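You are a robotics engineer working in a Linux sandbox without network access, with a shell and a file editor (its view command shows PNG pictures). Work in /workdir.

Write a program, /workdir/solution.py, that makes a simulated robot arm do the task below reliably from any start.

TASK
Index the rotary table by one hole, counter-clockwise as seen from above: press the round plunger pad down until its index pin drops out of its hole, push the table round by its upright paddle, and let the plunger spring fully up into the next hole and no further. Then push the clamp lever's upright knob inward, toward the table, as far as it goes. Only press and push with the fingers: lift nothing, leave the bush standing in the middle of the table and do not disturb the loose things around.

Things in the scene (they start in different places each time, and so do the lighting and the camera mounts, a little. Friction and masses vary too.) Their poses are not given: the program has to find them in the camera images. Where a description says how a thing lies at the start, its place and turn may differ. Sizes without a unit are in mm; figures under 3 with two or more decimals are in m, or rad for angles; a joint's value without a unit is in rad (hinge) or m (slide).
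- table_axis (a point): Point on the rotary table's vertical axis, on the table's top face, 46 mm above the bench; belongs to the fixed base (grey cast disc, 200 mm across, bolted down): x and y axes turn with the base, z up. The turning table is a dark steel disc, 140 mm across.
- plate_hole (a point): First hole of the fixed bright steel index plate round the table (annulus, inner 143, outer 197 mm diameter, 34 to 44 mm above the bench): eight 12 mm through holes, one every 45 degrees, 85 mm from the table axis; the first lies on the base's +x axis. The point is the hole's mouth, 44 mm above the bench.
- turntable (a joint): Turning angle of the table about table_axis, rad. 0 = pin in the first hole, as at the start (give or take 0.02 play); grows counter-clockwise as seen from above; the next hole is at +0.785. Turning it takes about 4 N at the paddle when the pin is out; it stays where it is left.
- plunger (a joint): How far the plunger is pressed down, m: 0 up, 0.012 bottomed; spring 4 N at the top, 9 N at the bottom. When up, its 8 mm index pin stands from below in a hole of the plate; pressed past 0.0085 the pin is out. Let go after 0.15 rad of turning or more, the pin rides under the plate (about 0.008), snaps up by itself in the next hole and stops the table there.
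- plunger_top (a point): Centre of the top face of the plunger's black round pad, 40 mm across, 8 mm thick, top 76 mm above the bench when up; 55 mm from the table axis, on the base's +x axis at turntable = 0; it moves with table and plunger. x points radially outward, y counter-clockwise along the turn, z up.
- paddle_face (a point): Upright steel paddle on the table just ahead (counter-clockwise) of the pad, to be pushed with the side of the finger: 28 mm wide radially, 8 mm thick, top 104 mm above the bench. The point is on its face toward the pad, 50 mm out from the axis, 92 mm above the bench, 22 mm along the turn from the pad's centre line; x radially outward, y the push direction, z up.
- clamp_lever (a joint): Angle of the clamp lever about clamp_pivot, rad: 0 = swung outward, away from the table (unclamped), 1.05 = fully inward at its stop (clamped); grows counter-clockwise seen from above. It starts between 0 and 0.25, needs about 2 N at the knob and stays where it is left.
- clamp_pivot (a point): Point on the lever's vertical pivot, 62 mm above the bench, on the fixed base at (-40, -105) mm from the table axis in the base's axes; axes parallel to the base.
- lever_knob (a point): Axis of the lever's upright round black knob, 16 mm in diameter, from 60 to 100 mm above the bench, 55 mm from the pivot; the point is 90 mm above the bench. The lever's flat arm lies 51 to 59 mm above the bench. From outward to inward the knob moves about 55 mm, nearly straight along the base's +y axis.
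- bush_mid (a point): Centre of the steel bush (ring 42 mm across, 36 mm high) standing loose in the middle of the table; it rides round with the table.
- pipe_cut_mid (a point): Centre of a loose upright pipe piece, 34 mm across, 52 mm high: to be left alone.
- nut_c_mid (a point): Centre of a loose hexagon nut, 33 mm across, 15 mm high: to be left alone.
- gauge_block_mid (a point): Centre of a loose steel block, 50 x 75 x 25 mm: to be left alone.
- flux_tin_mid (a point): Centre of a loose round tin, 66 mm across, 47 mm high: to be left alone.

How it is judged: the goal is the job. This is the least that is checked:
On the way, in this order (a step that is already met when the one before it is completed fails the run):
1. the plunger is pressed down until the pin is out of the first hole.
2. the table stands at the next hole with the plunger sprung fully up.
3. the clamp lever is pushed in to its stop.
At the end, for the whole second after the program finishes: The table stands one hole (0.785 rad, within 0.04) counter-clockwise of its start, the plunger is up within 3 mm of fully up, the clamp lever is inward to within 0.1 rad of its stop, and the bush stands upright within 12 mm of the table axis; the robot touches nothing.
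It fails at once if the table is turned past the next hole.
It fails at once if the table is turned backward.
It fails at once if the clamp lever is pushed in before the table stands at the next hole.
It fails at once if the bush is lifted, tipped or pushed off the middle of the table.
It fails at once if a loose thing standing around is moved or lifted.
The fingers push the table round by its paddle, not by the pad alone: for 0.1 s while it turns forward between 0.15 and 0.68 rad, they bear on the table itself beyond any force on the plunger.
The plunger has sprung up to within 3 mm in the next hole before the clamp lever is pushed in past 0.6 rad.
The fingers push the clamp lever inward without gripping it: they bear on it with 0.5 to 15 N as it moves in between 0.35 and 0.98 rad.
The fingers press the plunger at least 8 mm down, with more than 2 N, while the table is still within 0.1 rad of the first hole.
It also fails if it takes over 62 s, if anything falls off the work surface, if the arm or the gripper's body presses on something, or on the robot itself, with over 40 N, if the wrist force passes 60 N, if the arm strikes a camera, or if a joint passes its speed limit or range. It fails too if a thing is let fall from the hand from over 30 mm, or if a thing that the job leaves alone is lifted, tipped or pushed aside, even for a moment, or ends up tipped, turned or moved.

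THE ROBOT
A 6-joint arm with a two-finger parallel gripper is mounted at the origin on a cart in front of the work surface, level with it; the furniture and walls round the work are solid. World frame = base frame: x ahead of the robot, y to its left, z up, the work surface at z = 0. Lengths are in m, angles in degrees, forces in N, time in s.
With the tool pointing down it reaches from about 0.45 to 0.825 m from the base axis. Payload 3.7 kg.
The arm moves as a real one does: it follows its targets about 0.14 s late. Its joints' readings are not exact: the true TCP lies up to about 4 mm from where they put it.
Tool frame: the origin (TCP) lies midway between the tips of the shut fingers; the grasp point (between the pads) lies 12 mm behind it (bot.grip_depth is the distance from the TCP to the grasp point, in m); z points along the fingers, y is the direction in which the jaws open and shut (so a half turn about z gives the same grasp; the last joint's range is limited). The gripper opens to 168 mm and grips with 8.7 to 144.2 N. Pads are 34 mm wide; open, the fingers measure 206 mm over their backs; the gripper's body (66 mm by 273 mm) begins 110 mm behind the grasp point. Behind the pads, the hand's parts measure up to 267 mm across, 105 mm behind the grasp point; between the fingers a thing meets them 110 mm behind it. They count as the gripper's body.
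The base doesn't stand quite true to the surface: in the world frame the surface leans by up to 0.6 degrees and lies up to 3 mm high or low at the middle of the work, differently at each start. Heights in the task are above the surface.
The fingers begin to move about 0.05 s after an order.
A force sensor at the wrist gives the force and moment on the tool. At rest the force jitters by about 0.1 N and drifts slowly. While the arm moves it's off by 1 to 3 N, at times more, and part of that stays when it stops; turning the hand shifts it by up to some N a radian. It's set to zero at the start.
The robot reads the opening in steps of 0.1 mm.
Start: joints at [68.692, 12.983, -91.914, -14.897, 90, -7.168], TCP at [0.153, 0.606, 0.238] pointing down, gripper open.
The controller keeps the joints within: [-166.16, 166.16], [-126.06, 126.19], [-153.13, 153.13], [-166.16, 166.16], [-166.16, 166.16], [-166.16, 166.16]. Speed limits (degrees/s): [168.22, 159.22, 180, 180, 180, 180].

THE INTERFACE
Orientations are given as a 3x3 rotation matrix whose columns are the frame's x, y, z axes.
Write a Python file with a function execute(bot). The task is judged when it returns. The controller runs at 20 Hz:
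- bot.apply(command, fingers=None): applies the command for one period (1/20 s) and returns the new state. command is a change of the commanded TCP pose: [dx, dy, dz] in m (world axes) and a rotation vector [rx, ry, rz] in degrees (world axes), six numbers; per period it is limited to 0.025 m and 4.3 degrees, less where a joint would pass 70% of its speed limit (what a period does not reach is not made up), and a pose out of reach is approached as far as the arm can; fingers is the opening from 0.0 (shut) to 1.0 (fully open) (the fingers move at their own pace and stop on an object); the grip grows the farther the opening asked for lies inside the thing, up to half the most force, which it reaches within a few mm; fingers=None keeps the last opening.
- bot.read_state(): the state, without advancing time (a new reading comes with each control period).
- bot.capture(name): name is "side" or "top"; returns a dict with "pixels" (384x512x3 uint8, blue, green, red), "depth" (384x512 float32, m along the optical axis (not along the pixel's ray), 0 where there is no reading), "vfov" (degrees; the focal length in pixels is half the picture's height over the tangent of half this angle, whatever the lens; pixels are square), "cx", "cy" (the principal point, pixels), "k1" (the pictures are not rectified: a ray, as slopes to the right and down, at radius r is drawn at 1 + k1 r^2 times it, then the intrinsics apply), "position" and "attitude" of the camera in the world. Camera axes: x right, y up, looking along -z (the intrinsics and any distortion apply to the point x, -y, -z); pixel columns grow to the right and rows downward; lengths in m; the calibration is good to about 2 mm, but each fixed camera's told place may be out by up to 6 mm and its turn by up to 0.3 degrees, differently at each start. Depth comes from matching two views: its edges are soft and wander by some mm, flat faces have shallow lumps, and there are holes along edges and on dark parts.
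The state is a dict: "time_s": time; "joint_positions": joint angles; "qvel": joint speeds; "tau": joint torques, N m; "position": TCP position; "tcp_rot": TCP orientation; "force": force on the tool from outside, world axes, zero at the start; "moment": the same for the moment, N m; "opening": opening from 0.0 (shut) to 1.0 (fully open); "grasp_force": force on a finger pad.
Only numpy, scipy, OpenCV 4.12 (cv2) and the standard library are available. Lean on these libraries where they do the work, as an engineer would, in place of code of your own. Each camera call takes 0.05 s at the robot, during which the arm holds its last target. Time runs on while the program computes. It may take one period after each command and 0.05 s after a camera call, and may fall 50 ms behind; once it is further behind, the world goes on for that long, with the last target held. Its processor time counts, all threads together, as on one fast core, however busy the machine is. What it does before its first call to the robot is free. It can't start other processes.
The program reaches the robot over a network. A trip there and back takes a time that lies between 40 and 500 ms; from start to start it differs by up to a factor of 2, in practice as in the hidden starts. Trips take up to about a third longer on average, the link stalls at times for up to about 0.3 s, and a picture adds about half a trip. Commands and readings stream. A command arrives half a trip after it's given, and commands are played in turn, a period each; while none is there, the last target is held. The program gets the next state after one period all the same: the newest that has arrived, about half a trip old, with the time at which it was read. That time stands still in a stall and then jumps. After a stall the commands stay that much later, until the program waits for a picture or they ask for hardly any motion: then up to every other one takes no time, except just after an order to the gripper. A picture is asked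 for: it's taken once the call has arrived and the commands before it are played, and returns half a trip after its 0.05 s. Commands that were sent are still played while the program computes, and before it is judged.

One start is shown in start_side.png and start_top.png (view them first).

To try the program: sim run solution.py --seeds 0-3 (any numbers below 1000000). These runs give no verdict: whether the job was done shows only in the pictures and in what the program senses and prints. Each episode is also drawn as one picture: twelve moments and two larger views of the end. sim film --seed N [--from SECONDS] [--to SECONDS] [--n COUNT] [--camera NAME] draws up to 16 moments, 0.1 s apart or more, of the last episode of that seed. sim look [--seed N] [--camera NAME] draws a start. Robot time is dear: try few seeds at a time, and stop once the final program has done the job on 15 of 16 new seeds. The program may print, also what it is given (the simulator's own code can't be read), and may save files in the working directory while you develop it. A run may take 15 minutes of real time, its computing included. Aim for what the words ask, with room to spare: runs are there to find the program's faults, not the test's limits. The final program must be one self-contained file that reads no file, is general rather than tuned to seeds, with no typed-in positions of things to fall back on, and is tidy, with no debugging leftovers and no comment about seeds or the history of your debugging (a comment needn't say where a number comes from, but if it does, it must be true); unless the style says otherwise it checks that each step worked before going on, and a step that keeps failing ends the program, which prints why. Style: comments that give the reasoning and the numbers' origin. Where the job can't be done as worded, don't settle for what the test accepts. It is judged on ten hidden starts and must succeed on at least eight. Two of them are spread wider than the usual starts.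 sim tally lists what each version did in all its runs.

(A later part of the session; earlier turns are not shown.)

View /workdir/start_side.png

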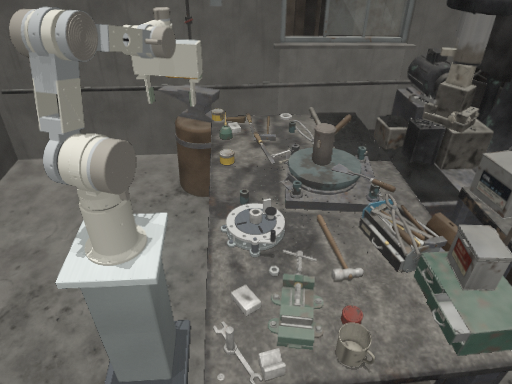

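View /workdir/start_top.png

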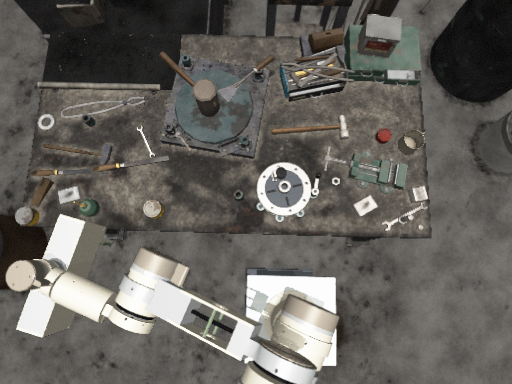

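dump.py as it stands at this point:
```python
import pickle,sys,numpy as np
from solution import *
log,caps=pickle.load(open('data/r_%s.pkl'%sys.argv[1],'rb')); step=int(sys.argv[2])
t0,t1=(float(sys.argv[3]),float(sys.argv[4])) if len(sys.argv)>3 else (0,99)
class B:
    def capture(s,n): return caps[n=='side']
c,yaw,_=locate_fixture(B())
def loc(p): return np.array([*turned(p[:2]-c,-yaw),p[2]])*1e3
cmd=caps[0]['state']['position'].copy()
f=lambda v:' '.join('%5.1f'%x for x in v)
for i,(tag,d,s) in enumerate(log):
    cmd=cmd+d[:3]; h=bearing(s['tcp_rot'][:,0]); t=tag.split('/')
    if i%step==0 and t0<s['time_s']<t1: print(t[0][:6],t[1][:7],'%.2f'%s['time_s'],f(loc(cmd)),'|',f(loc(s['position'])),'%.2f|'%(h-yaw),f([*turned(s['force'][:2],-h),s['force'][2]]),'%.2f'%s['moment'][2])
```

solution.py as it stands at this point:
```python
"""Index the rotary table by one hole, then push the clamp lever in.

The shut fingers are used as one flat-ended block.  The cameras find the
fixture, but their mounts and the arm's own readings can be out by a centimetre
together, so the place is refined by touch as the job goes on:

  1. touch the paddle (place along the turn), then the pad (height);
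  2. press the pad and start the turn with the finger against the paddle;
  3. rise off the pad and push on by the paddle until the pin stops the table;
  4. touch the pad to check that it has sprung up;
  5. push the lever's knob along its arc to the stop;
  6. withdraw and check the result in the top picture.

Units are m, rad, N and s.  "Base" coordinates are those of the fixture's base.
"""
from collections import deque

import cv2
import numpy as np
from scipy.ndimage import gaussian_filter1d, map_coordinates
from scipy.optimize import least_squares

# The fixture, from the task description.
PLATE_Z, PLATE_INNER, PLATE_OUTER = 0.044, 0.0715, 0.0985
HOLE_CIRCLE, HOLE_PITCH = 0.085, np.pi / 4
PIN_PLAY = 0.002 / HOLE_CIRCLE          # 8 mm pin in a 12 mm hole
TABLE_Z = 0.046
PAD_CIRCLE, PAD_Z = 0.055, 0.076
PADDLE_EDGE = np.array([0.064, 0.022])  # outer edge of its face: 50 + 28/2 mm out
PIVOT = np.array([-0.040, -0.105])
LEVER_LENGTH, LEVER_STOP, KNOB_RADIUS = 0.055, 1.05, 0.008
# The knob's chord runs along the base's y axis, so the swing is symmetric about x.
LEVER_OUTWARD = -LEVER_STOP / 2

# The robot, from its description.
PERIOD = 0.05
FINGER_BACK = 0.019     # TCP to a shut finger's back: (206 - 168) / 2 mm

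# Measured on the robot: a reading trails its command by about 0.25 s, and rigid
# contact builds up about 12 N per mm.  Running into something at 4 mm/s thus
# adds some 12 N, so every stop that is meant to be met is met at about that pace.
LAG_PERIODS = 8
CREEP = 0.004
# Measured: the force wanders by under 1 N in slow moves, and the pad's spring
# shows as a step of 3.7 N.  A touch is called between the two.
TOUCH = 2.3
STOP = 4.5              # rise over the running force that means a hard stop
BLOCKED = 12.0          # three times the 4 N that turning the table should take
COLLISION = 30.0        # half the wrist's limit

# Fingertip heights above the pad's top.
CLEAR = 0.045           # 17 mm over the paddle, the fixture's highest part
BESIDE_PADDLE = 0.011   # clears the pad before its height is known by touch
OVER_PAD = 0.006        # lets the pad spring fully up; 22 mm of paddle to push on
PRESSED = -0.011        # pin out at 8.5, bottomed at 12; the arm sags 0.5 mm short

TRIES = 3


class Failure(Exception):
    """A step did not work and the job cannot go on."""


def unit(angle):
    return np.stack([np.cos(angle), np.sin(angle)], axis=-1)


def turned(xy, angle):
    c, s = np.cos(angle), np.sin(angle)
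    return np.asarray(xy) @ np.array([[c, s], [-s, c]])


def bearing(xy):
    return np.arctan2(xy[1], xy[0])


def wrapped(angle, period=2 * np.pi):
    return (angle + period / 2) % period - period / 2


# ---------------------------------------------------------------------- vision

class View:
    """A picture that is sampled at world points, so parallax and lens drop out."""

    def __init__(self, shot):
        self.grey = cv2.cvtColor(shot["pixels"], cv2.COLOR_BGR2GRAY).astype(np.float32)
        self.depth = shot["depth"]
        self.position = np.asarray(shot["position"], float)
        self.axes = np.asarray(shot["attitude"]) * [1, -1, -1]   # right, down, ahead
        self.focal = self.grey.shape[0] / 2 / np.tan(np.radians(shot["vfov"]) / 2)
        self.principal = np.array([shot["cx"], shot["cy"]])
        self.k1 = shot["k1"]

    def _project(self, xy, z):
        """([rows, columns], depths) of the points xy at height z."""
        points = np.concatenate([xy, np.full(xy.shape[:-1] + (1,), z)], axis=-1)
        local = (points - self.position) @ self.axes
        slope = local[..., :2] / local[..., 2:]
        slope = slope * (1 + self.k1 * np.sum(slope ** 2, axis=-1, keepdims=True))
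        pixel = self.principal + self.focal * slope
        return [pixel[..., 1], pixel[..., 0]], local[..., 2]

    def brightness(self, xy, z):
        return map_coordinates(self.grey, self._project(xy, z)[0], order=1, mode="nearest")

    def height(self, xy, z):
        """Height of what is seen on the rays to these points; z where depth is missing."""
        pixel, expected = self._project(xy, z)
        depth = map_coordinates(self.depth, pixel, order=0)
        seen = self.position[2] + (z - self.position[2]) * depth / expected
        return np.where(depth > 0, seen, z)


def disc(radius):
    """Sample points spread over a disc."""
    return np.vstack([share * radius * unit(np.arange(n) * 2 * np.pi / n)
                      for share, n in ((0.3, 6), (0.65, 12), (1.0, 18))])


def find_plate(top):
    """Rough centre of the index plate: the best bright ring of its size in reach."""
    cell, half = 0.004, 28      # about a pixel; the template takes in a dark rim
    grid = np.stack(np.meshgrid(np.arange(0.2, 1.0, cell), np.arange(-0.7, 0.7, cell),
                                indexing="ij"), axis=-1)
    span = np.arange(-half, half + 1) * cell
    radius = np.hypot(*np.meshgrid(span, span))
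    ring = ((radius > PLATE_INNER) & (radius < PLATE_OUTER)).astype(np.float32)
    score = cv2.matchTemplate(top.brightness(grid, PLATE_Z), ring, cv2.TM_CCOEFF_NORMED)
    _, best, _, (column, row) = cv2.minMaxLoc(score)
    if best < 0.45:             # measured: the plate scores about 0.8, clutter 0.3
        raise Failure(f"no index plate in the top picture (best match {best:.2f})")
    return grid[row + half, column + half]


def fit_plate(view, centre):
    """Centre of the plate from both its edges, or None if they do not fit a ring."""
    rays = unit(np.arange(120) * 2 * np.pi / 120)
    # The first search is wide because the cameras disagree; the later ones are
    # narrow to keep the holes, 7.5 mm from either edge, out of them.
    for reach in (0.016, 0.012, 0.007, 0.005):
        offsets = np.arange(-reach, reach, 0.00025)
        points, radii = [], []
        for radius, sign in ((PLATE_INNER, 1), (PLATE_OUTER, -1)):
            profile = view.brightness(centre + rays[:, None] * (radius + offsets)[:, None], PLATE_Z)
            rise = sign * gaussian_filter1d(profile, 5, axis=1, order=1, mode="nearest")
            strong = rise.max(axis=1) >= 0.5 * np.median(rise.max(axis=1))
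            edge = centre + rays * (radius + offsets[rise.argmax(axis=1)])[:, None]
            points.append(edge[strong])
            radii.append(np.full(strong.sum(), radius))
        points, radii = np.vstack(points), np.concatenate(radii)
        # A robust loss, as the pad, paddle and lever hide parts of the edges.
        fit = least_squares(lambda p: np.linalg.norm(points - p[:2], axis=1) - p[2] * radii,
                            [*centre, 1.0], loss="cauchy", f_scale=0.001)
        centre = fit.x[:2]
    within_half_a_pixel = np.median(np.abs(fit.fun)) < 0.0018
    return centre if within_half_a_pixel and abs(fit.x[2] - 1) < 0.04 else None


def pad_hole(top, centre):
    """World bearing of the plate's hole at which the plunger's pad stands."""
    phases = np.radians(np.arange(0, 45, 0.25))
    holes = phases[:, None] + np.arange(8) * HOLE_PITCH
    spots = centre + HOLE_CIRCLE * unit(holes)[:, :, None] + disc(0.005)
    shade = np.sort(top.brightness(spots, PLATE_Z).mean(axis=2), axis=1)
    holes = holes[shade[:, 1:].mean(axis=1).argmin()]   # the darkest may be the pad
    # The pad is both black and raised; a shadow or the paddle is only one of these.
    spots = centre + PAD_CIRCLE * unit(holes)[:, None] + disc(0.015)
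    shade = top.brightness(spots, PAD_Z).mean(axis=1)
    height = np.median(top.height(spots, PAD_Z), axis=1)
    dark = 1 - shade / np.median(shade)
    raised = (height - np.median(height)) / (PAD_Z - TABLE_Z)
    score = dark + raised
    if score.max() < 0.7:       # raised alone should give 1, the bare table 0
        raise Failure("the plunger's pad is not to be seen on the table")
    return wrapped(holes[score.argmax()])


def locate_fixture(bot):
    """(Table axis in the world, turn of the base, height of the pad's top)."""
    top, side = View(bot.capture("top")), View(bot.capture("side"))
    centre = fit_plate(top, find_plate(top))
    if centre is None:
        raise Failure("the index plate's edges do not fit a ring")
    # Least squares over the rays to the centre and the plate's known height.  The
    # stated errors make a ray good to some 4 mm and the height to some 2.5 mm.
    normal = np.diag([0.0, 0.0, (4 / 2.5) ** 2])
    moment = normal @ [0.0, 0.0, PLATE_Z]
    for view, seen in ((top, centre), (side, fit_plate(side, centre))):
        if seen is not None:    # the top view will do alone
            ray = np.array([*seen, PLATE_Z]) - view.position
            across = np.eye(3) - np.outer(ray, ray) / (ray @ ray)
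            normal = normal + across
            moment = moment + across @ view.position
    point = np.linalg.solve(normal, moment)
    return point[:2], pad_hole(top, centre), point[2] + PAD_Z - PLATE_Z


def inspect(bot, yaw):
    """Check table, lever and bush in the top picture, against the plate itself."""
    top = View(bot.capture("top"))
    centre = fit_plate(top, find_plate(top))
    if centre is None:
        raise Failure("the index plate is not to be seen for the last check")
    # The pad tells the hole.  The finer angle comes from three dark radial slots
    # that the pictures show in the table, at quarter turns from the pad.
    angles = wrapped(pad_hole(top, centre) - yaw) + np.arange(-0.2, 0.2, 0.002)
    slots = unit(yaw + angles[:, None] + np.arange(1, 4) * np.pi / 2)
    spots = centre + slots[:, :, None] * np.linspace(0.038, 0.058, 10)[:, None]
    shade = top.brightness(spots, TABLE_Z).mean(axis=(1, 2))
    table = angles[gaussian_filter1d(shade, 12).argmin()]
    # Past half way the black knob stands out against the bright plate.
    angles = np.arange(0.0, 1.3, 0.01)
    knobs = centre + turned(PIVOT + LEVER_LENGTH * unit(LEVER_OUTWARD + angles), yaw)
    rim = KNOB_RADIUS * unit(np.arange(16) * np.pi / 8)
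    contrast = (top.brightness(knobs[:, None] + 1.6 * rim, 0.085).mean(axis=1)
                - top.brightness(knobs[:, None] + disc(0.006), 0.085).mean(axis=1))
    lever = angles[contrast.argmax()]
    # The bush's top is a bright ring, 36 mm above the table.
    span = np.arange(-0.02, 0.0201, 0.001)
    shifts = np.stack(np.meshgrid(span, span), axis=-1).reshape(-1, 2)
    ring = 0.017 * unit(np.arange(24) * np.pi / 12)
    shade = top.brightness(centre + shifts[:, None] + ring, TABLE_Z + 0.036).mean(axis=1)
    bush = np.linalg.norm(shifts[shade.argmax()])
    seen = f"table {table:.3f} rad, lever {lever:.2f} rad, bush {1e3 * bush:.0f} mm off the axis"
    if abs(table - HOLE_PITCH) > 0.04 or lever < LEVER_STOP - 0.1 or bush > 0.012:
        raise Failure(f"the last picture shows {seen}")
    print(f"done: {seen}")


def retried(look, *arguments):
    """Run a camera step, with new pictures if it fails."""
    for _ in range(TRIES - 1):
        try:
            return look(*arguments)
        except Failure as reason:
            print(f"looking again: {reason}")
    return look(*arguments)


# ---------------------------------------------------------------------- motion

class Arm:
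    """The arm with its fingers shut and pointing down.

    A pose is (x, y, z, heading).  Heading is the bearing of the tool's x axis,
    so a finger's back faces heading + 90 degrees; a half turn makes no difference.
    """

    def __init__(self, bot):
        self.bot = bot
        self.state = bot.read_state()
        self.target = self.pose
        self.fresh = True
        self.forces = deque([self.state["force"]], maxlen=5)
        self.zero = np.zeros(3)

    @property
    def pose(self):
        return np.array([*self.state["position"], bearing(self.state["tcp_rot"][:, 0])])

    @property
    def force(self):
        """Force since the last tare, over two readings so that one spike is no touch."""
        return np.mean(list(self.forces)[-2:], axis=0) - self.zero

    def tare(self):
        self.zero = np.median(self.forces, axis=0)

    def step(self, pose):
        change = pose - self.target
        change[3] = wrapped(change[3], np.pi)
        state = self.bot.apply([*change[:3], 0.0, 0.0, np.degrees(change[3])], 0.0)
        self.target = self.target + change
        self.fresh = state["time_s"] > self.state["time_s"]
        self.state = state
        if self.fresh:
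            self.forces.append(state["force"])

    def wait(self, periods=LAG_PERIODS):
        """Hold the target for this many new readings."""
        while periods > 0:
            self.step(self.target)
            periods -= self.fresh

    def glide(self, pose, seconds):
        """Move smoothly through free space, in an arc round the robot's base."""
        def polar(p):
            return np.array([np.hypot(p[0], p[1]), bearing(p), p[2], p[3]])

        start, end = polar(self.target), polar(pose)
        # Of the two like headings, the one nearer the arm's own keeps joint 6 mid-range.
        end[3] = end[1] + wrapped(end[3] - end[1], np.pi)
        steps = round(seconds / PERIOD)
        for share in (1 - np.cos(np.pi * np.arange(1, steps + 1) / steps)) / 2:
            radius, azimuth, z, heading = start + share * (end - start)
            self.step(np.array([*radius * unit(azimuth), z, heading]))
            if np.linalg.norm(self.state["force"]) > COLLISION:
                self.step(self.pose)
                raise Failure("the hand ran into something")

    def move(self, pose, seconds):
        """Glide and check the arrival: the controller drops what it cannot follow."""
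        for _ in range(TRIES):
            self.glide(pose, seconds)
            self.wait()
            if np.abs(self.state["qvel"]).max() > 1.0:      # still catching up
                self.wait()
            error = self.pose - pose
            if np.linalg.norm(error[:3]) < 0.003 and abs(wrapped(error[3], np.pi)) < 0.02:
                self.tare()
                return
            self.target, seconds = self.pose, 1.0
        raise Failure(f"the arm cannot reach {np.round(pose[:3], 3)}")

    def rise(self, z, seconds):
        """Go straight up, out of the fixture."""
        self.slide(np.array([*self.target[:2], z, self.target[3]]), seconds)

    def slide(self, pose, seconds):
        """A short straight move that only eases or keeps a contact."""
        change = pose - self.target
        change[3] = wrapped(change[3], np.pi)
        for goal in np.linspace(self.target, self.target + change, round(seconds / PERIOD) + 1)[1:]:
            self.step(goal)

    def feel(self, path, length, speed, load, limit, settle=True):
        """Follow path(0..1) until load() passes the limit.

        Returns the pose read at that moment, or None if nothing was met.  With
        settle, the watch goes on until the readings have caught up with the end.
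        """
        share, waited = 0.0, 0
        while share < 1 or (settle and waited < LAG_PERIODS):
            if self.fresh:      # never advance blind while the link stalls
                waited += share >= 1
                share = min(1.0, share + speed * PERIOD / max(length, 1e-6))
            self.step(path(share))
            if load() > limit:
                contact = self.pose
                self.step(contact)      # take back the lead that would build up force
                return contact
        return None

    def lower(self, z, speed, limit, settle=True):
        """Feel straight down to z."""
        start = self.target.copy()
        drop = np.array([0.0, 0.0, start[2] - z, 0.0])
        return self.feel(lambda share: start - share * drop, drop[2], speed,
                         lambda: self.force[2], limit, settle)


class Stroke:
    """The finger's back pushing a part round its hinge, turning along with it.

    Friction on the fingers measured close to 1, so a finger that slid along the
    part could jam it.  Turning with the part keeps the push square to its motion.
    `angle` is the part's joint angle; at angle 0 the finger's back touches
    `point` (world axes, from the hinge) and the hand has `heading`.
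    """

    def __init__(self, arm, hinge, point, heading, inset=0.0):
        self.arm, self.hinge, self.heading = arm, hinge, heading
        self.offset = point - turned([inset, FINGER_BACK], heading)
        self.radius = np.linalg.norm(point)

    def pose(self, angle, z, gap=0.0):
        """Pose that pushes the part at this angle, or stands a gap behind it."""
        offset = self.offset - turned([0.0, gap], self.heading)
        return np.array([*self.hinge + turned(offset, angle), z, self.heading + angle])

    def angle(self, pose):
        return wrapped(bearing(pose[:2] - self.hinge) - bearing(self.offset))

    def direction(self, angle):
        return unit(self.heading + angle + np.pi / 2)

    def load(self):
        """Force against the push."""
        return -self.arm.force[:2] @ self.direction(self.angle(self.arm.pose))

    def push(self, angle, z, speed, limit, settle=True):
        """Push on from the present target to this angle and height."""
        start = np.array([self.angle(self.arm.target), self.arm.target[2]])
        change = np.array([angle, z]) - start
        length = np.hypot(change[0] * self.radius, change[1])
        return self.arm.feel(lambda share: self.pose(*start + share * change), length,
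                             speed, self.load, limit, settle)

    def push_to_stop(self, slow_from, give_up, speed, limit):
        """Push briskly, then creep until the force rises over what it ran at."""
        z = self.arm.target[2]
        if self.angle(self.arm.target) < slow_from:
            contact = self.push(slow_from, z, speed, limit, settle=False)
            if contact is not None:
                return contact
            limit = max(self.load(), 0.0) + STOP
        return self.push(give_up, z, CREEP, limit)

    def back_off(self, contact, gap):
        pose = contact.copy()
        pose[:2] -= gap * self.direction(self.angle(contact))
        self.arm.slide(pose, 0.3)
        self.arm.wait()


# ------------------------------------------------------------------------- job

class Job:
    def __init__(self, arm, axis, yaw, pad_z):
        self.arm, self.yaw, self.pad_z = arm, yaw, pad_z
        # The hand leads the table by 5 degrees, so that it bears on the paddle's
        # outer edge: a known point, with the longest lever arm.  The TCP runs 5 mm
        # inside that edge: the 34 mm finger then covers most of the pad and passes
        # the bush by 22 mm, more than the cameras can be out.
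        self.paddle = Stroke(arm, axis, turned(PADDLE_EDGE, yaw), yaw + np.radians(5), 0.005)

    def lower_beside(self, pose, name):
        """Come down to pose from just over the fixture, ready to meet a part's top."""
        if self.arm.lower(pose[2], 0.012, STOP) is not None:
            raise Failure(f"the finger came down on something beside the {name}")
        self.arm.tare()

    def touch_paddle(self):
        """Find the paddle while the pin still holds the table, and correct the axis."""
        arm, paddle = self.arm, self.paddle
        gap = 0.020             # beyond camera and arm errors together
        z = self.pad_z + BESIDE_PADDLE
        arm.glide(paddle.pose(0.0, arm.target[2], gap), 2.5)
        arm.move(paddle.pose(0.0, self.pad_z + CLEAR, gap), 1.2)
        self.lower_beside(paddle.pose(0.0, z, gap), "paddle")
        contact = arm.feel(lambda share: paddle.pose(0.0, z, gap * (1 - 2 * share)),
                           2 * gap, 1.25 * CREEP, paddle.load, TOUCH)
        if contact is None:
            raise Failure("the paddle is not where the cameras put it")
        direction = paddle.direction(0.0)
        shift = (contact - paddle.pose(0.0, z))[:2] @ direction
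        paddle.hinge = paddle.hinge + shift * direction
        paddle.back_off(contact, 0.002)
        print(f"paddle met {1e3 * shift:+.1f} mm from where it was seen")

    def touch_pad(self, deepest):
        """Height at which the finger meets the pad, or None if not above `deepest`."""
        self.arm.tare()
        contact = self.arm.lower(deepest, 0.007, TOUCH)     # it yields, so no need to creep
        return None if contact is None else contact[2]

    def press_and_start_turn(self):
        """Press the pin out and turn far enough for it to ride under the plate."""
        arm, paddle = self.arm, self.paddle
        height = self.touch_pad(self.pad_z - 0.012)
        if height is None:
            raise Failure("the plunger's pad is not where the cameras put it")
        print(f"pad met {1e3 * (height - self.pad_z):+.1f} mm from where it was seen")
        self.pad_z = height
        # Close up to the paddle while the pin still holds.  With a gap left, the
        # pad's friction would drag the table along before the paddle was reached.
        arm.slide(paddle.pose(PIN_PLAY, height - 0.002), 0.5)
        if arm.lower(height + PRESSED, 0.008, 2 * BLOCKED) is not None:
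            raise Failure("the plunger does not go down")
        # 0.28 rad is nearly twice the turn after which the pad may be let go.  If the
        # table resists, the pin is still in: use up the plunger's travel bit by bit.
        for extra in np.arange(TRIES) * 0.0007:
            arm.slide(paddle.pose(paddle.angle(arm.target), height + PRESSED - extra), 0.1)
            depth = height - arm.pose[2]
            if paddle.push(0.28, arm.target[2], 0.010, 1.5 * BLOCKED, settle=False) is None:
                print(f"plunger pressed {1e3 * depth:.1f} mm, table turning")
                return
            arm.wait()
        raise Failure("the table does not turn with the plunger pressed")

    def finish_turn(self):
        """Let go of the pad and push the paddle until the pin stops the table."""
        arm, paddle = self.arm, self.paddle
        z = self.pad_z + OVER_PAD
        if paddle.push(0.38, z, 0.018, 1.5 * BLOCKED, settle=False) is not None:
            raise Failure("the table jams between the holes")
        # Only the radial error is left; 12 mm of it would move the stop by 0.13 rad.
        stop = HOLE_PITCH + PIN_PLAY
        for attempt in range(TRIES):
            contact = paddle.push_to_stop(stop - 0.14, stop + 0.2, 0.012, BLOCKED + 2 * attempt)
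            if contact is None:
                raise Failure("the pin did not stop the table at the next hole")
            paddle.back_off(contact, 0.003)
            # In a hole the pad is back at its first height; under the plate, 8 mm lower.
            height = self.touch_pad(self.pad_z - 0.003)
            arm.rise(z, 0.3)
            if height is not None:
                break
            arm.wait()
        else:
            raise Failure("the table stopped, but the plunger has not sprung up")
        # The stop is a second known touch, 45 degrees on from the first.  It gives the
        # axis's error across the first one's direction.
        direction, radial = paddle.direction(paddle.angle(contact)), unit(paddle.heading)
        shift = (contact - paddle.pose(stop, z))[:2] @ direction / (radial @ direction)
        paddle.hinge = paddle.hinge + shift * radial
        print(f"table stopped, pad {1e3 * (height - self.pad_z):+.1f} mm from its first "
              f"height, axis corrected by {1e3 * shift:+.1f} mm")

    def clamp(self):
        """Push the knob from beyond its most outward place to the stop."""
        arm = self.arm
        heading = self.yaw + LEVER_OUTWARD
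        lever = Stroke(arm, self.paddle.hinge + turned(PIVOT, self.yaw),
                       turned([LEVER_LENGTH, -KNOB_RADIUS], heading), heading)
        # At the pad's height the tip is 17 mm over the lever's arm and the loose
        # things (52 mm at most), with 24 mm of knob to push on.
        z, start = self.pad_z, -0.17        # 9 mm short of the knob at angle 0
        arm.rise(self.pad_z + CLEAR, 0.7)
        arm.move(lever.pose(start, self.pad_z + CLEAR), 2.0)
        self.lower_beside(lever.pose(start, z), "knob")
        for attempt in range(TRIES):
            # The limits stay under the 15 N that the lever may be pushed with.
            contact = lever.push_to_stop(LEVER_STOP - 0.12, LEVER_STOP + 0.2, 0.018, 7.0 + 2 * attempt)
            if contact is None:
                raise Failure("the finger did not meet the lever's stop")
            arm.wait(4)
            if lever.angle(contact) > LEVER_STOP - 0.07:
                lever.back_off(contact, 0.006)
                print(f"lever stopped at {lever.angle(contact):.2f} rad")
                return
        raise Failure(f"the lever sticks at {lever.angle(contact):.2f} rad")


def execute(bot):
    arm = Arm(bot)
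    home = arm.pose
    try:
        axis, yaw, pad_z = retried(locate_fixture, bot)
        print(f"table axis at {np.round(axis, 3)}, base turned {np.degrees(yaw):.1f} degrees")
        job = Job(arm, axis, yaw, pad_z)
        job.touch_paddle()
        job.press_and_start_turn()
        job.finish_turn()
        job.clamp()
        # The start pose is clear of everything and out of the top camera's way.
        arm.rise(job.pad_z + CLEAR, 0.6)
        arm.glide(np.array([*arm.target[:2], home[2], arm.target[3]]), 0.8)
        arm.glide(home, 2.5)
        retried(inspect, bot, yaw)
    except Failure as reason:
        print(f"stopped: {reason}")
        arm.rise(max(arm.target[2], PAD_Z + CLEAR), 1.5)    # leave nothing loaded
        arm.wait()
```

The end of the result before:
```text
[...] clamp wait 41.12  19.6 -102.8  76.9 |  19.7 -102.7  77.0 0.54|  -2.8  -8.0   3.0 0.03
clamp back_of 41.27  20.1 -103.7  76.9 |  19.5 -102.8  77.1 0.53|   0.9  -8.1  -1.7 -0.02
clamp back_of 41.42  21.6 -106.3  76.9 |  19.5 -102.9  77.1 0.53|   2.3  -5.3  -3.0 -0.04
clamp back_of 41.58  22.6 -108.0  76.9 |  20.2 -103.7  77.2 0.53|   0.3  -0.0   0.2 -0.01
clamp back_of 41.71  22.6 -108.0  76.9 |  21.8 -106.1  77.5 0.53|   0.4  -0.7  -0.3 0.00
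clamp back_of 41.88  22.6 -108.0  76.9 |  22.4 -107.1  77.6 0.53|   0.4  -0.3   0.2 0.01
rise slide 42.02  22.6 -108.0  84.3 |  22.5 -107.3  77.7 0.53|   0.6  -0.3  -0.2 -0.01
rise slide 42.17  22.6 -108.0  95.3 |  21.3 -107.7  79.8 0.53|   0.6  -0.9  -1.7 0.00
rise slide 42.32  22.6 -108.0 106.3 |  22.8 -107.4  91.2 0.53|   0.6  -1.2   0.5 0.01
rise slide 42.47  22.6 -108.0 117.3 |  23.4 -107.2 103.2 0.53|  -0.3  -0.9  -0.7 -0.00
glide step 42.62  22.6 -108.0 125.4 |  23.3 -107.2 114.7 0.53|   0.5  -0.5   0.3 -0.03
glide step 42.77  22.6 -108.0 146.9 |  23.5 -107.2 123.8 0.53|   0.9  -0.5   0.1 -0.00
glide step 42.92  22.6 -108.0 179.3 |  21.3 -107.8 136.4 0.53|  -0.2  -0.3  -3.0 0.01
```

```bash
cd /workdir; python3 - <<'E'
s=open('solution.py').read()
a=s.index("    def press_and_start_turn(self):"); b=s.index("    def finish_turn(self):")
s=s[:a]+'''    def press(self, depth):
        """Press the pad to this depth by the arm's readings: under load the arm was
        seen to stay up to 2.5 mm above its target."""
        arm = self.arm
        for _ in range(TRIES + 1):
            missing = arm.pose[2] - (self.pad_z - depth)
            if missing < 0.0007:
                return
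            if arm.lower(arm.target[2] - missing, 0.008, COLLISION) is not None:
                break
        raise Failure("the plunger does not go down")

    def press_and_start_turn(self):
        """Press the pin out and turn far enough for it to ride under the plate."""
        arm, paddle = self.arm, self.paddle
        height = self.touch_pad(self.pad_z - 0.012)
        if height is None:
            raise Failure("the plunger's pad is not where the cameras put it")
        print(f"pad met {1e3 * (height - self.pad_z):+.1f} mm from where it was seen")
        self.pad_z = height
        # Most of the press is made clear of the paddle, so as not to rub on it.  The
        # finger then closes up while the pin still holds: with a gap left, the pad's
        # friction would drag the table along before the paddle was reached.
        arm.slide(paddle.pose(0.0, height - 0.006, 0.002), 0.6)
        arm.slide(paddle.pose(PIN_PLAY, height - 0.006), 0.4)
        arm.wait()
        for depth in PRESS_DEPTHS:
            self.press(depth)
            # 0.28 rad is nearly twice the turn after which the pad may be let go.
            if paddle.push(0.28, arm.target[2], 0.010, BLOCKED, settle=False) is None:
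                print(f"table turning, plunger pressed {1e3 * (height - arm.pose[2]):.1f} mm")
                return
            arm.wait()
        raise Failure("the table does not turn with the plunger pressed")

'''+s[b:]
s=s.replace("PRESSED = -0.011        # pin out at 8.5, bottomed at 12; the arm sags 0.5 mm short\n","""
# The pin is out at 8.5 mm and the plunger bottoms at 12; the second depth is for
# a table that will not turn at the first.
PRESS_DEPTHS = (0.0107, 0.0118)
""")
s=s.replace("BLOCKED = 12.0          # three times the 4 N that turning the table should take","BLOCKED = 15.0          # turning measured 6 N with the pin rubbing under the plate")
s=s.replace("0.018, 1.5 * BLOCKED, settle","0.018, BLOCKED, settle")
s=s.replace("""        for attempt in range(TRIES):
            contact = paddle.push_to_stop(stop - 0.14, stop + 0.2, 0.012, BLOCKED + 2 * attempt)""","""        for _ in range(TRIES):
            contact = paddle.push_to_stop(stop - 0.14, stop + 0.2, 0.012, BLOCKED)""")
open('solution.py','w').write(s)

import pickle,numpy as np
from scipy.optimize import least_squares
L=pickle.load(open('data/r_0.2056.pkl','rb'))[0]+pickle.load(open('data/r_0.2164.pkl','rb'))[0]
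q=np.radians([x[2]['joint_positions'] for x in L]); p=np.array([x[2]['position'] for x in L])
def fk(k,q):
    a=q[:,1]; b=q[:,1]-q[:,2]
    r=k[0]*np.sin(a)+k[1]*np.sin(b)+k[2]; z=k[3]+k[0]*np.cos(a)+k[1]*np.cos(b)
    return np.c_[np.hypot(r,k[4]),z]
f=least_squares(lambda k:(fk(k,q)-np.c_[np.hypot(p[:,0],p[:,1]),p[:,2]]).ravel(),[.35,.35,.17,0,.1]); print(f.x,abs(f.fun).max())
for z in(.076,.12,.238):
  for r in(.4,.36,.33,.3):
    g=least_squares(lambda j:fk(f.x,np.array([[0,*j]]))[0]-[r,z],[-.3,-2.4]); print(z,r,np.degrees(g.x).round(1))
E
cat solution.py harness.txt > dev.py && sim run dev.py --seeds 7-9
```

```text
[ 0.3345393   0.32554234  0.23098446 -0.0037466   0.07457578] 0.001885657719387701
0.076 0.4 [  -7.6 -148.3]
0.076 0.36 [ -17.2 -154.7]
0.076 0.33 [ -26.7 -159. ]
0.076 0.3 [ -39.5 -162.7]
0.12 0.4 [ -17.  -144.1]
0.12 0.36 [ -27.5 -149.6]
0.12 0.33 [ -37.1 -153.2]
0.12 0.3 [ -48.6 -156. ]
0.238 0.4 [ -28.4 -127.7]
0.238 0.36 [ -37.5 -131.7]
0.238 0.33 [ -44.6 -134. ]
0.238 0.3 [ -52.1 -135.7]
seed 7: ran (46.52 s, 0.11 s of it while the program computed)
  peaks (forces smoothed over 0.04 s; joint_speed as a share of its limit): {'wrist_N': 17.1, 'joint_speed': 0.31}
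  printed:
    table axis at [0.459 0.252], base turned -9.0 degrees
    paddle met -3.4 mm from where it was seen
    pad met -0.9 mm from where it was seen
    table turning, plunger pressed 10.4 mm
    table stopped, pad +0.1 mm from its first height, axis corrected by -0.1 mm
    lever stopped at 1.07 rad
    done: table 0.807 rad, lever 1.06 rad, bush 3 mm off the axis
    log 0.2001
seed 8: ran (48.48 s, 0.11 s of it while the program computed)
  peaks (forces smoothed over 0.04 s; joint_speed as a share of its limit): {'wrist_N': 19.5, 'joint_speed': 0.3}
  printed:
    table axis at [0.457 0.166], base turned 9.8 degrees
    paddle met +3.1 mm from where it was seen
    pad met -2.1 mm from where it was seen
    table turning, plunger pressed 10.6 mm
    table stopped, pad +0.2 mm from its first height, axis corrected by -1.9 mm
    lever stopped at 1.06 rad
    done: table 0.809 rad, lever 1.04 rad, bush 1 mm off the axis
    log 0.1854
seed 9: ran (47.11 s, 0.12 s of it while the program computed)
  peaks (forces smoothed over 0.04 s; joint_speed as a share of its limit): {'wrist_N': 20.19, 'joint_speed': 0.3}
  printed:
    table axis at [0.467 0.19 ], base turned 25.0 degrees
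    paddle met -0.9 mm from where it was seen
    pad met -4.5 mm from where it was seen
    table turning, plunger pressed 10.7 mm
    table stopped, pad +0.3 mm from its first height, axis corrected by -2.2 mm
    lever stopped at 1.05 rad
    done: table 0.807 rad, lever 1.06 rad, bush 3 mm off the axis
    log 0.1887
seed 7 drawn, picture: /workdir/pics/film_8_7.png
seed 8 drawn, picture: /workdir/pics/film_8_8.png
seed 9 drawn, picture: /workdir/pics/film_8_9.png
3 run
```

```bash
cd /workdir; python3 - <<'E'
s=open('solution.py').read()
s=s.replace("from scipy.optimize import least_squares\n","from scipy.optimize import least_squares\nfrom scipy.spatial.transform import Rotation\n")
s=s.replace('''class Arm:
    """The arm with its fingers shut and pointing down.
''','''def attitude(pose):
    """The hand's turn at a pose, from pointing straight down at heading 0.

    Fitted to joint readings, an upright hand at knob height runs out of elbow range
    0.37 m from the base, and the way to the knob can lead nearer than that.  Inside
    0.41 m the hand therefore leans outward, 1.4 degrees per cm, which opens the elbow.
    """
    lean = 2.5 * max(0.0, 0.41 - np.hypot(pose[0], pose[1]))
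    axis = unit(bearing(pose) + np.pi / 2)
    return Rotation.from_rotvec([*lean * axis, 0.0]) * Rotation.from_rotvec([0.0, 0.0, pose[3]])


class Arm:
    """The arm with its fingers shut and pointing down.
''')
s=s.replace('''        state = self.bot.apply([*change[:3], 0.0, 0.0, np.degrees(change[3])], 0.0)
''','''        turn = attitude(self.target + change) * attitude(self.target).inv()
        state = self.bot.apply([*change[:3], *turn.as_rotvec(degrees=True)], 0.0)
''')
open('solution.py','w').write(s)
E
cat solution.py > exp3.py; cat >> exp3.py <<'E'
def execute(bot):
    arm=Arm(bot)
    arm.move(np.array([.45,0,.24,-.9]),3)
    for r,z in ((.40,.12),(.36,.12),(.36,.076),(.32,.076),(.41,.076)):
        arm.move(np.array([r,0,z,-1.1]),1)
        print(r,z,arm.state['joint_positions'].round(1),arm.state['force'].round(1),arm.state['tcp_rot'][:,2].round(3))
E
sim run exp3.py --seeds 1; python3 dump.py 0.1887 2 13 21;  python3 dump.py 0.2001 2 13 19
```

```text
seed 1: ran (11.74 s)
  peaks (forces smoothed over 0.04 s; joint_speed as a share of its limit): {'wrist_N': 1.41, 'joint_speed': 0.24}
  printed:
    0.4 0.12 [ -11.   -16.2 -142.1  -34.6   89.7   52. ] [-0.5  0.8  0.3] [-0.024 -0.    -1.   ]
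    0.36 0.12 [ -11.2  -20.9 -140.8  -22.9   88.6   51.9] [-0.7  0.6 -0. ] [-0.125  0.    -0.992]
    0.36 0.076 [ -11.2  -13.5 -145.8  -35.3   88.6   51.9] [-0.8  0.5  0.2] [-0.124 -0.    -0.992]
    0.32 0.076 [ -11.5  -17.9 -144.8  -24.3   87.4   51.8] [-0.7  0.6  0.1] [-0.223  0.    -0.975]
    0.41 0.076 [ -11.    -5.7 -146.5  -50.8   90.    52.1] [-0.4  0.5  0. ] [ 0. -0. -1.]
seed 1 drawn, picture: /workdir/pics/film_9_1.png
1 run
press_ touch_p 13.06  61.0  -0.2  84.4 |  61.7  -0.2  86.5 0.09|  -0.3  -0.4   0.1 0.01
press_ touch_p 13.16  61.0  -0.2  83.7 |  61.6  -0.2  85.7 0.09|  -0.9  -0.3  -0.0 0.02
press_ touch_p 13.26  61.0  -0.2  83.0 |  61.4  -0.1  84.8 0.09|  -0.7  -0.9  -0.4 0.02
press_ touch_p 13.36  61.0  -0.2  82.3 |  61.3  -0.1  84.0 0.09|  -0.8  -0.4  -0.3 -0.01
press_ touch_p 13.46  61.0  -0.2  81.6 |  61.2  -0.1  83.3 0.09|  -0.8  -0.0  -0.3 0.02
press_ touch_p 13.57  61.0  -0.2  80.9 |  61.2  -0.1  82.5 0.09|  -0.5  -0.2  -0.5 0.02
press_ touch_p 13.62  61.0  -0.2  80.2 |  61.2  -0.1  82.1 0.09|  -0.5  -0.1  -0.3 0.02
press_ touch_p 13.76  61.0  -0.2  79.9 |  61.2  -0.1  81.2 0.09|  -0.4  -0.3  -0.6 0.02
press_ touch_p 13.86  61.0  -0.2  79.2 |  61.1  -0.1  80.6 0.09|  -0.7  -0.3  -0.3 0.01
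press_ touch_p 13.96  61.0  -0.2  78.5 |  61.2  -0.1  80.2 0.09|  -0.5  -0.5  -0.3 0.01
press_ touch_p 14.07  61.0  -0.2  77.8 |  61.2  -0.1  79.5 0.09|  -0.6  -0.3  -0.2 0.01
press_ touch_p 14.17  61.0  -0.2  77.1 |  61.1  -0.1  78.7 0.09|  -0.7  -0.4  -0.5 0.00
press_ touch_p 14.27  61.0  -0.2  76.4 |  61.1  -0.1  78.0 0.09|  -0.5   0.1  -0.4 0.00
press_ touch_p 14.36  61.0  -0.2  75.7 |  61.1  -0.1  77.4 0.09|   0.1  -0.5  -0.4 0.01
press_ touch_p 14.46  61.0  -0.2  75.0 |  61.2  -0.1  76.7 0.09|  -0.4  -0.6  -0.3 0.01
press_ touch_p 14.56  61.0  -0.2  74.3 |  61.2  -0.1  76.0 0.09|   0.0  -0.4  -0.3 0.01
press_ touch_p 14.66  61.0  -0.2  73.6 |  61.2  -0.1  75.3 0.09|  -0.6  -0.5  -0.1 0.00
press_ touch_p 14.75  61.0  -0.2  72.9 |  61.2  -0.1  74.6 0.09|  -0.6  -0.5   0.0 0.01
press_ touch_p 14.86  61.0  -0.2  72.2 |  61.2  -0.1  73.9 0.09|  -0.8  -0.2   0.3 0.01
press_ touch_p 14.97  61.0  -0.2  71.5 |  61.1  -0.1  73.1 0.09|  -0.1  -0.2  -0.1 0.01
press_ touch_p 15.06  61.0  -0.2  70.8 |  61.2  -0.1  72.5 0.09|  -0.1   0.4  -0.2 0.00
press_ touch_p 15.15  61.0  -0.2  70.1 |  61.2  -0.1  71.9 0.09|  -2.0   0.3   3.3 -0.00
press_ slide 15.26  61.2  -0.1  71.4 |  61.2  -0.1  71.2 0.09|  -2.9   0.4   3.3 -0.00
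press_ slide 15.35  61.1  -0.1  70.4 |  61.2  -0.1  70.8 0.09|  -1.1   0.0   2.9 0.01
press_ slide 15.46  61.1  -0.2  69.4 |  61.2  -0.1  70.8 0.09|  -0.1  -0.3   3.0 0.01
press_ slide 15.56  61.0  -0.2  68.4 |  61.2  -0.1  70.8 0.09|  -1.3   0.1   3.6 -0.02
press_ slide 15.67  61.0  -0.2  67.4 |  61.3  -0.1  70.1 0.09|  -4.1   1.1   4.2 -0.06
press_ slide 15.77  61.0  -0.2  66.4 |  61.3  -0.1  68.9 0.09|  -3.6   0.7   4.7 -0.01
press_ slide 15.86  60.9   0.2  65.9 |  61.3  -0.1  67.9 0.09|  -3.0   0.6   4.9 -0.01
press_ slide 15.96  60.8   1.1  65.9 |  61.2  -0.1  66.9 0.09|  -2.6   0.5   5.0 -0.02
press_ slide 16.06  60.8   1.9  65.9 |  61.2  -0.1  66.3 0.09|  -2.2   0.8   5.3 -0.09
press_ slide 16.17  60.7   2.8  65.9 |  61.2   0.0  66.3 0.09|  -1.5  -1.1   4.7 -0.03
press_ wait 16.27  60.7   3.2  65.9 |  61.3   0.2  66.3 0.10|  -0.7  -3.6   5.1 0.01
press_ wait 16.36  60.7   3.2  65.9 |  61.2   0.6  66.3 0.10|  -0.9  -4.6   5.3 0.08
press_ wait 16.46  60.7   3.2  65.9 |  61.2   1.0  66.3 0.11|  -1.0  -4.3   5.3 0.10
press_ wait 16.57  60.7   3.2  65.9 |  61.2   1.1  66.3 0.11|  -0.7  -5.1   5.1 0.07
press_ press 16.67  60.7   3.2  65.5 |  61.2   1.1  66.3 0.11|  -0.8  -4.8   5.0 0.08
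press_ press 16.76  60.7   3.2  64.7 |  61.2   1.1  66.3 0.11|  -1.5  -4.8   4.7 0.09
press_ press 16.86  60.7   3.2  63.9 |  61.2   1.1  66.2 0.11|  -2.5  -4.8   5.4 0.09
press_ press 16.96  60.7   3.2  63.1 |  61.2   1.1  65.7 0.11|  -2.7  -5.0   5.3 0.11
press_ press 17.05  60.7   3.2  62.3 |  61.2   1.1  64.9 0.11|  -2.8  -4.8   5.6 0.12
press_ press 17.09  60.7   3.2  61.5 |  61.2   1.1  64.6 0.11|  -2.8  -5.1   5.8 0.10
press_ press 17.27  60.7   3.2  61.1 |  61.2   1.1  63.2 0.11|  -3.0  -4.7   6.2 0.10
press_ press 17.36  60.7   3.2  60.9 |  61.2   1.1  62.5 0.11|  -3.1  -5.1   6.4 0.10
press_ press 17.46  60.7   3.2  60.9 |  61.2   1.1  62.0 0.11|  -3.3  -4.7   7.5 0.09
press_ press 17.56  60.7   3.2  60.9 |  61.2   1.1  61.7 0.11|  -2.9  -5.0   7.4 0.10
press_ press 17.66  60.7   3.2  60.9 |  61.2   1.1  61.6 0.11|  -3.2  -4.5   7.6 0.10
press_ push 17.77  60.6   3.6  60.9 |  61.2   1.1  61.6 0.11|  -3.3  -4.6   7.5 0.11
press_ push 17.86  60.6   4.5  60.9 |  61.2   1.1  61.6 0.11|  -3.4  -4.6   7.5 0.10
press_ push 17.97  60.5   5.4  60.9 |  61.2   1.4  61.6 0.12|  -2.7  -4.3   7.7 0.07
press_ push 18.05  60.4   6.3  60.9 |  61.1   2.0  61.5 0.13|  -2.6  -5.1   7.4 0.07
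press_ push 18.17  60.3   7.2  60.9 |  61.0   3.1  61.4 0.14|  -3.2  -4.1   7.0 0.07
press_ push 18.26  60.1   8.1  60.9 |  61.0   3.9  61.3 0.16|  -2.3  -4.6   7.9 0.07
press_ push 18.37  60.0   9.0  60.9 |  60.8   4.9  61.2 0.17|  -1.9  -4.4   7.3 0.07
press_ push 18.46  59.9   9.9  60.9 |  60.7   5.8  61.1 0.19|  -1.5  -4.6   7.3 0.07
press_ push 18.56  59.7  10.7  60.9 |  60.6   6.7  61.1 0.20|  -1.1  -4.2   7.5 0.06
press_ push 18.66  59.5  11.6  60.9 |  60.5   7.5  61.1 0.22|  -1.1  -4.4   6.7 0.05
press_ push 18.77  59.3  12.5  60.9 |  60.3   8.5  61.1 0.23|  -1.1  -4.4   6.9 0.05
press_ push 18.85  59.1  13.4  60.9 |  60.2   9.2  61.1 0.24|  -0.5  -3.8   7.1 0.05
press_ push 18.96  58.9  14.3  60.9 |  60.0  10.2  61.1 0.26|  -0.2  -4.1   7.3 0.06
press_ push 19.06  58.7  15.1  60.9 |  59.9  11.1  61.2 0.27|  -0.5  -5.0   7.1 0.06
press_ push 19.17  58.4  16.0  60.9 |  59.7  12.0  61.2 0.29|  -1.1  -4.1   6.9 0.03
press_ push 19.25  58.2  16.8  60.9 |  59.5  12.8  61.2 0.30|  -0.7  -4.4   6.3 0.05
press_ push 19.35  57.9  17.7  60.9 |  59.3  13.6  61.2 0.32|   0.3  -3.8   7.1 0.04
press_ push 19.46  57.7  18.4  60.9 |  59.0  14.6  61.2 0.33|   0.6  -3.6   7.0 0.03
finish push 19.56  57.5  19.0  62.6 |  58.8  15.4  61.3 0.35|  -0.2  -3.9   6.9 0.03
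finish push 19.67  57.3  19.6  64.2 |  58.6  16.3  61.5 0.36|  -1.2  -3.9   6.7 0.06
finish push 19.77  57.1  20.1  65.9 |  58.4  16.8  62.5 0.37|   0.4  -4.2   6.5 0.03
finish push 19.86  56.9  20.7  67.6 |  58.2  17.4  64.0 0.38|   1.9  -3.2   5.8 0.02
finish push 19.96  56.6  21.2  69.3 |  57.3  18.8  65.0 0.39|   1.9  -4.0  -3.9 -0.06
finish push 20.06  56.4  21.8  70.9 |  56.5  19.5  66.1 0.40|   0.8  -5.0  -4.8 -0.03
finish push 20.17  56.2  22.3  72.6 |  55.9  20.4  67.9 0.41|   0.3  -5.4  -4.7 0.00
finish push 20.25  56.0  22.9  74.3 |  55.6  21.0  69.4 0.42|  -0.6  -4.8  -4.8 -0.01
finish push 20.35  55.7  23.4  75.9 |  55.5  21.7  71.3 0.43|  -0.8  -4.8  -5.0 0.01
finish push 20.46  55.5  24.0  77.6 |  55.6  22.4  73.5 0.44|  -1.1  -5.6  -4.3 0.02
finish push_to 20.56  55.2  24.6  77.9 |  55.6  23.1  75.3 0.45|  -1.2  -4.9  -4.8 0.01
finish push_to 20.67  54.8  25.5  77.9 |  55.6  23.8  77.2 0.46|  -0.8  -5.2  -4.0 0.03
finish push_to 20.77  54.3  26.5  77.9 |  55.7  24.3  78.3 0.47|  -2.2  -5.7  -4.8 0.03
finish push_to 20.86  53.8  27.5  77.9 |  55.8  25.0  78.7 0.49|  -2.9  -5.5  -4.0 0.04
finish push_to 20.86  53.5  27.9  77.9 |  55.8  25.0  78.7 0.49|  -2.9  -5.5  -4.0 0.04
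press_ touch_p 13.05  61.2  -2.7  83.5 |  61.3  -2.2  85.8 0.09|  -0.3  -0.2   0.0 0.01
press_ touch_p 13.16  61.2  -2.7  82.8 |  61.3  -2.2  85.0 0.09|  -0.1  -0.3   0.1 -0.00
press_ touch_p 13.26  61.2  -2.7  82.1 |  61.3  -2.2  84.3 0.09|   0.1  -0.2  -0.0 0.00
press_ touch_p 13.35  61.2  -2.7  81.4 |  61.3  -2.2  83.7 0.09|   0.1  -0.5   0.2 -0.00
press_ touch_p 13.45  61.2  -2.7  80.7 |  61.3  -2.2  82.9 0.09|   0.2  -0.4   0.3 -0.01
press_ touch_p 13.56  61.2  -2.7  80.0 |  61.3  -2.2  82.2 0.09|   0.0  -0.6  -0.1 -0.01
press_ touch_p 13.65  61.2  -2.7  79.3 |  61.3  -2.2  81.5 0.09|  -0.2  -0.7   0.1 -0.01
press_ touch_p 13.76  61.2  -2.7  78.6 |  61.3  -2.2  80.8 0.09|  -0.0  -0.8  -0.1 -0.01
press_ touch_p 13.86  61.2  -2.7  77.9 |  61.3  -2.2  80.1 0.09|  -0.1  -0.3  -0.1 -0.00
press_ touch_p 13.95  61.2  -2.7  77.2 |  61.3  -2.3  79.4 0.09|  -0.4  -0.5  -0.2 -0.00
press_ touch_p 14.05  61.2  -2.7  76.5 |  61.3  -2.3  78.7 0.09|   0.1  -0.4  -0.2 -0.00
press_ touch_p 14.15  61.2  -2.7  75.8 |  61.3  -2.3  78.0 0.09|  -0.1  -0.4   0.1 0.01
press_ touch_p 14.25  61.2  -2.7  75.1 |  61.3  -2.2  77.3 0.09|  -0.3  -0.7   0.1 0.00
press_ touch_p 14.34  61.2  -2.7  74.4 |  61.3  -2.2  76.7 0.09|  -0.1  -0.7   0.0 0.01
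press_ touch_p 14.45  61.2  -2.7  73.7 |  61.4  -2.2  76.0 0.09|  -1.2  -1.1   3.0 0.03
press_ touch_p 14.54  61.4  -2.2  75.7 |  61.4  -2.2  75.4 0.09|  -2.4  -1.3   3.2 0.04
press_ slide 14.66  61.3  -2.3  74.7 |  61.4  -2.2  74.6 0.09|  -2.2  -0.8   3.0 0.02
press_ slide 14.76  61.3  -2.4  73.7 |  61.3  -2.3  74.6 0.09|   2.0   0.5   2.8 -0.03
press_ slide 14.86  61.3  -2.5  72.7 |  61.3  -2.2  74.7 0.09|   0.3  -0.4   3.3 -0.01
press_ slide 14.96  61.2  -2.5  71.7 |  61.4  -2.2  74.6 0.09|  -2.1  -1.6   3.7 0.03
press_ slide 15.06  61.2  -2.6  70.7 |  61.6  -2.1  74.1 0.09|  -3.6  -1.8   4.1 0.06
press_ slide 15.16  61.1  -2.7  69.7 |  61.6  -2.1  72.9 0.09|  -2.4  -0.9   4.2 0.03
press_ slide 15.22  61.1  -1.8  69.7 |  61.6  -2.1  72.3 0.09|  -1.9  -0.9   4.4 0.04
press_ slide 15.36  61.0  -1.0  69.7 |  61.6  -2.1  71.0 0.09|  -1.1  -0.5   5.0 0.03
press_ slide 15.44  61.0  -0.1  69.7 |  61.6  -2.0  70.5 0.09|   0.7  -0.7   5.1 -0.02
press_ slide 15.55  60.9   0.7  69.7 |  61.6  -2.0  70.3 0.09|   2.6  -2.5   5.6 -0.05
press_ wait 15.65  60.9   0.7  69.7 |  61.6  -1.6  70.1 0.10|   0.2  -4.7   5.5 0.02
press_ wait 15.76  60.9   0.7  69.7 |  61.5  -0.9  70.0 0.11|  -0.3  -4.8   5.3 0.05
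press_ wait 15.85  60.9   0.7  69.7 |  61.5  -0.5  69.9 0.11|  -0.2  -4.5   5.1 0.07
press_ wait 15.96  60.9   0.7  69.7 |  61.5  -0.5  69.9 0.11|  -0.3  -4.8   5.2 0.06
press_ press 16.06  60.9   0.7  68.9 |  61.5  -0.5  69.9 0.11|  -0.3  -4.8   5.1 0.03
press_ press 16.16  60.9   0.7  68.1 |  61.4  -0.5  69.8 0.11|   1.3  -3.8   5.8 0.01
press_ press 16.26  60.9   0.7  67.3 |  61.5  -0.5  69.3 0.11|  -0.6  -4.2   5.6 0.06
press_ press 16.36  60.9   0.7  66.5 |  61.5  -0.4  68.5 0.11|  -3.0  -5.2   5.7 0.09
press_ press 16.46  60.9   0.7  65.7 |  61.5  -0.3  67.7 0.11|  -4.2  -5.5   6.3 0.13
press_ press 16.56  60.9   0.7  64.9 |  61.5  -0.3  66.9 0.11|  -4.3  -5.4   6.8 0.12
press_ press 16.66  60.9   0.7  64.8 |  61.5  -0.3  66.1 0.11|  -4.4  -5.4   7.3 0.14
press_ press 16.76  60.9   0.7  64.8 |  61.5  -0.3  65.5 0.11|  -4.0  -5.2   6.7 0.14
press_ press 16.86  60.9   0.7  64.8 |  61.5  -0.3  65.2 0.11|  -4.3  -5.6   7.1 0.12
press_ press 16.96  60.9   0.7  64.8 |  61.5  -0.3  65.2 0.11|  -4.5  -5.6   7.2 0.13
press_ push 17.05  60.9   1.2  64.8 |  61.5  -0.3  65.2 0.11|  -4.5  -5.6   7.0 0.12
press_ push 17.16  60.8   2.1  64.8 |  61.5  -0.3  65.2 0.11|  -3.8  -6.0   7.5 0.11
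press_ push 17.24  60.7   3.0  64.8 |  61.5   0.0  65.2 0.12|   0.3  -4.5   7.6 0.03
press_ push 17.35  60.6   3.9  64.8 |  61.4   0.8  65.2 0.13|  -0.3  -4.4   7.2 0.03
press_ push 17.46  60.5   4.7  64.8 |  61.4   1.8  65.2 0.15|  -1.5  -5.2   6.5 0.05
press_ push 17.56  60.4   5.6  64.8 |  61.3   2.8  65.2 0.16|  -1.6  -4.6   6.8 0.05
press_ push 17.65  60.2   6.5  64.8 |  61.2   3.6  65.2 0.17|  -1.4  -5.1   6.9 0.06
press_ push 17.76  60.1   7.4  64.8 |  61.1   4.6  65.2 0.19|  -1.4  -4.5   6.7 0.07
press_ push 17.85  59.9   8.3  64.8 |  61.0   5.4  65.2 0.20|  -1.7  -4.5   5.9 0.06
press_ push 17.95  59.7   9.2  64.8 |  60.8   6.2  65.3 0.22|  -0.9  -4.4   7.0 0.06
press_ push 18.06  59.5  10.0  64.8 |  60.7   7.2  65.3 0.23|  -1.2  -4.8   7.1 0.06
press_ push 18.16  59.3  10.9  64.8 |  60.5   8.1  65.3 0.25|  -1.6  -4.5   6.7 0.06
press_ push 18.26  59.1  11.8  64.8 |  60.3   8.9  65.3 0.26|  -0.8  -4.7   6.9 0.06
press_ push 18.36  58.9  12.7  64.8 |  60.1   9.8  65.3 0.28|  -1.9  -4.4   6.8 0.06
press_ push 18.45  58.6  13.5  64.8 |  60.0  10.6  65.3 0.29|  -1.8  -4.7   7.0 0.04
press_ push 18.55  58.4  14.4  64.8 |  59.8  11.5  65.3 0.31|  -1.5  -4.7   7.2 0.06
press_ push 18.66  58.1  15.2  64.8 |  59.5  12.4  65.3 0.32|  -0.8  -4.5   6.4 0.04
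press_ push 18.75  57.9  16.0  64.8 |  59.3  13.2  65.4 0.34|  -1.0  -4.9   6.8 0.04
finish push 18.84  57.7  16.5  66.5 |  59.1  14.0  65.4 0.35|  -0.3  -4.3   7.6 0.04
finish push 18.96  57.5  17.1  68.2 |  58.8  14.8  65.5 0.36|   0.8  -4.3   6.6 0.00
```

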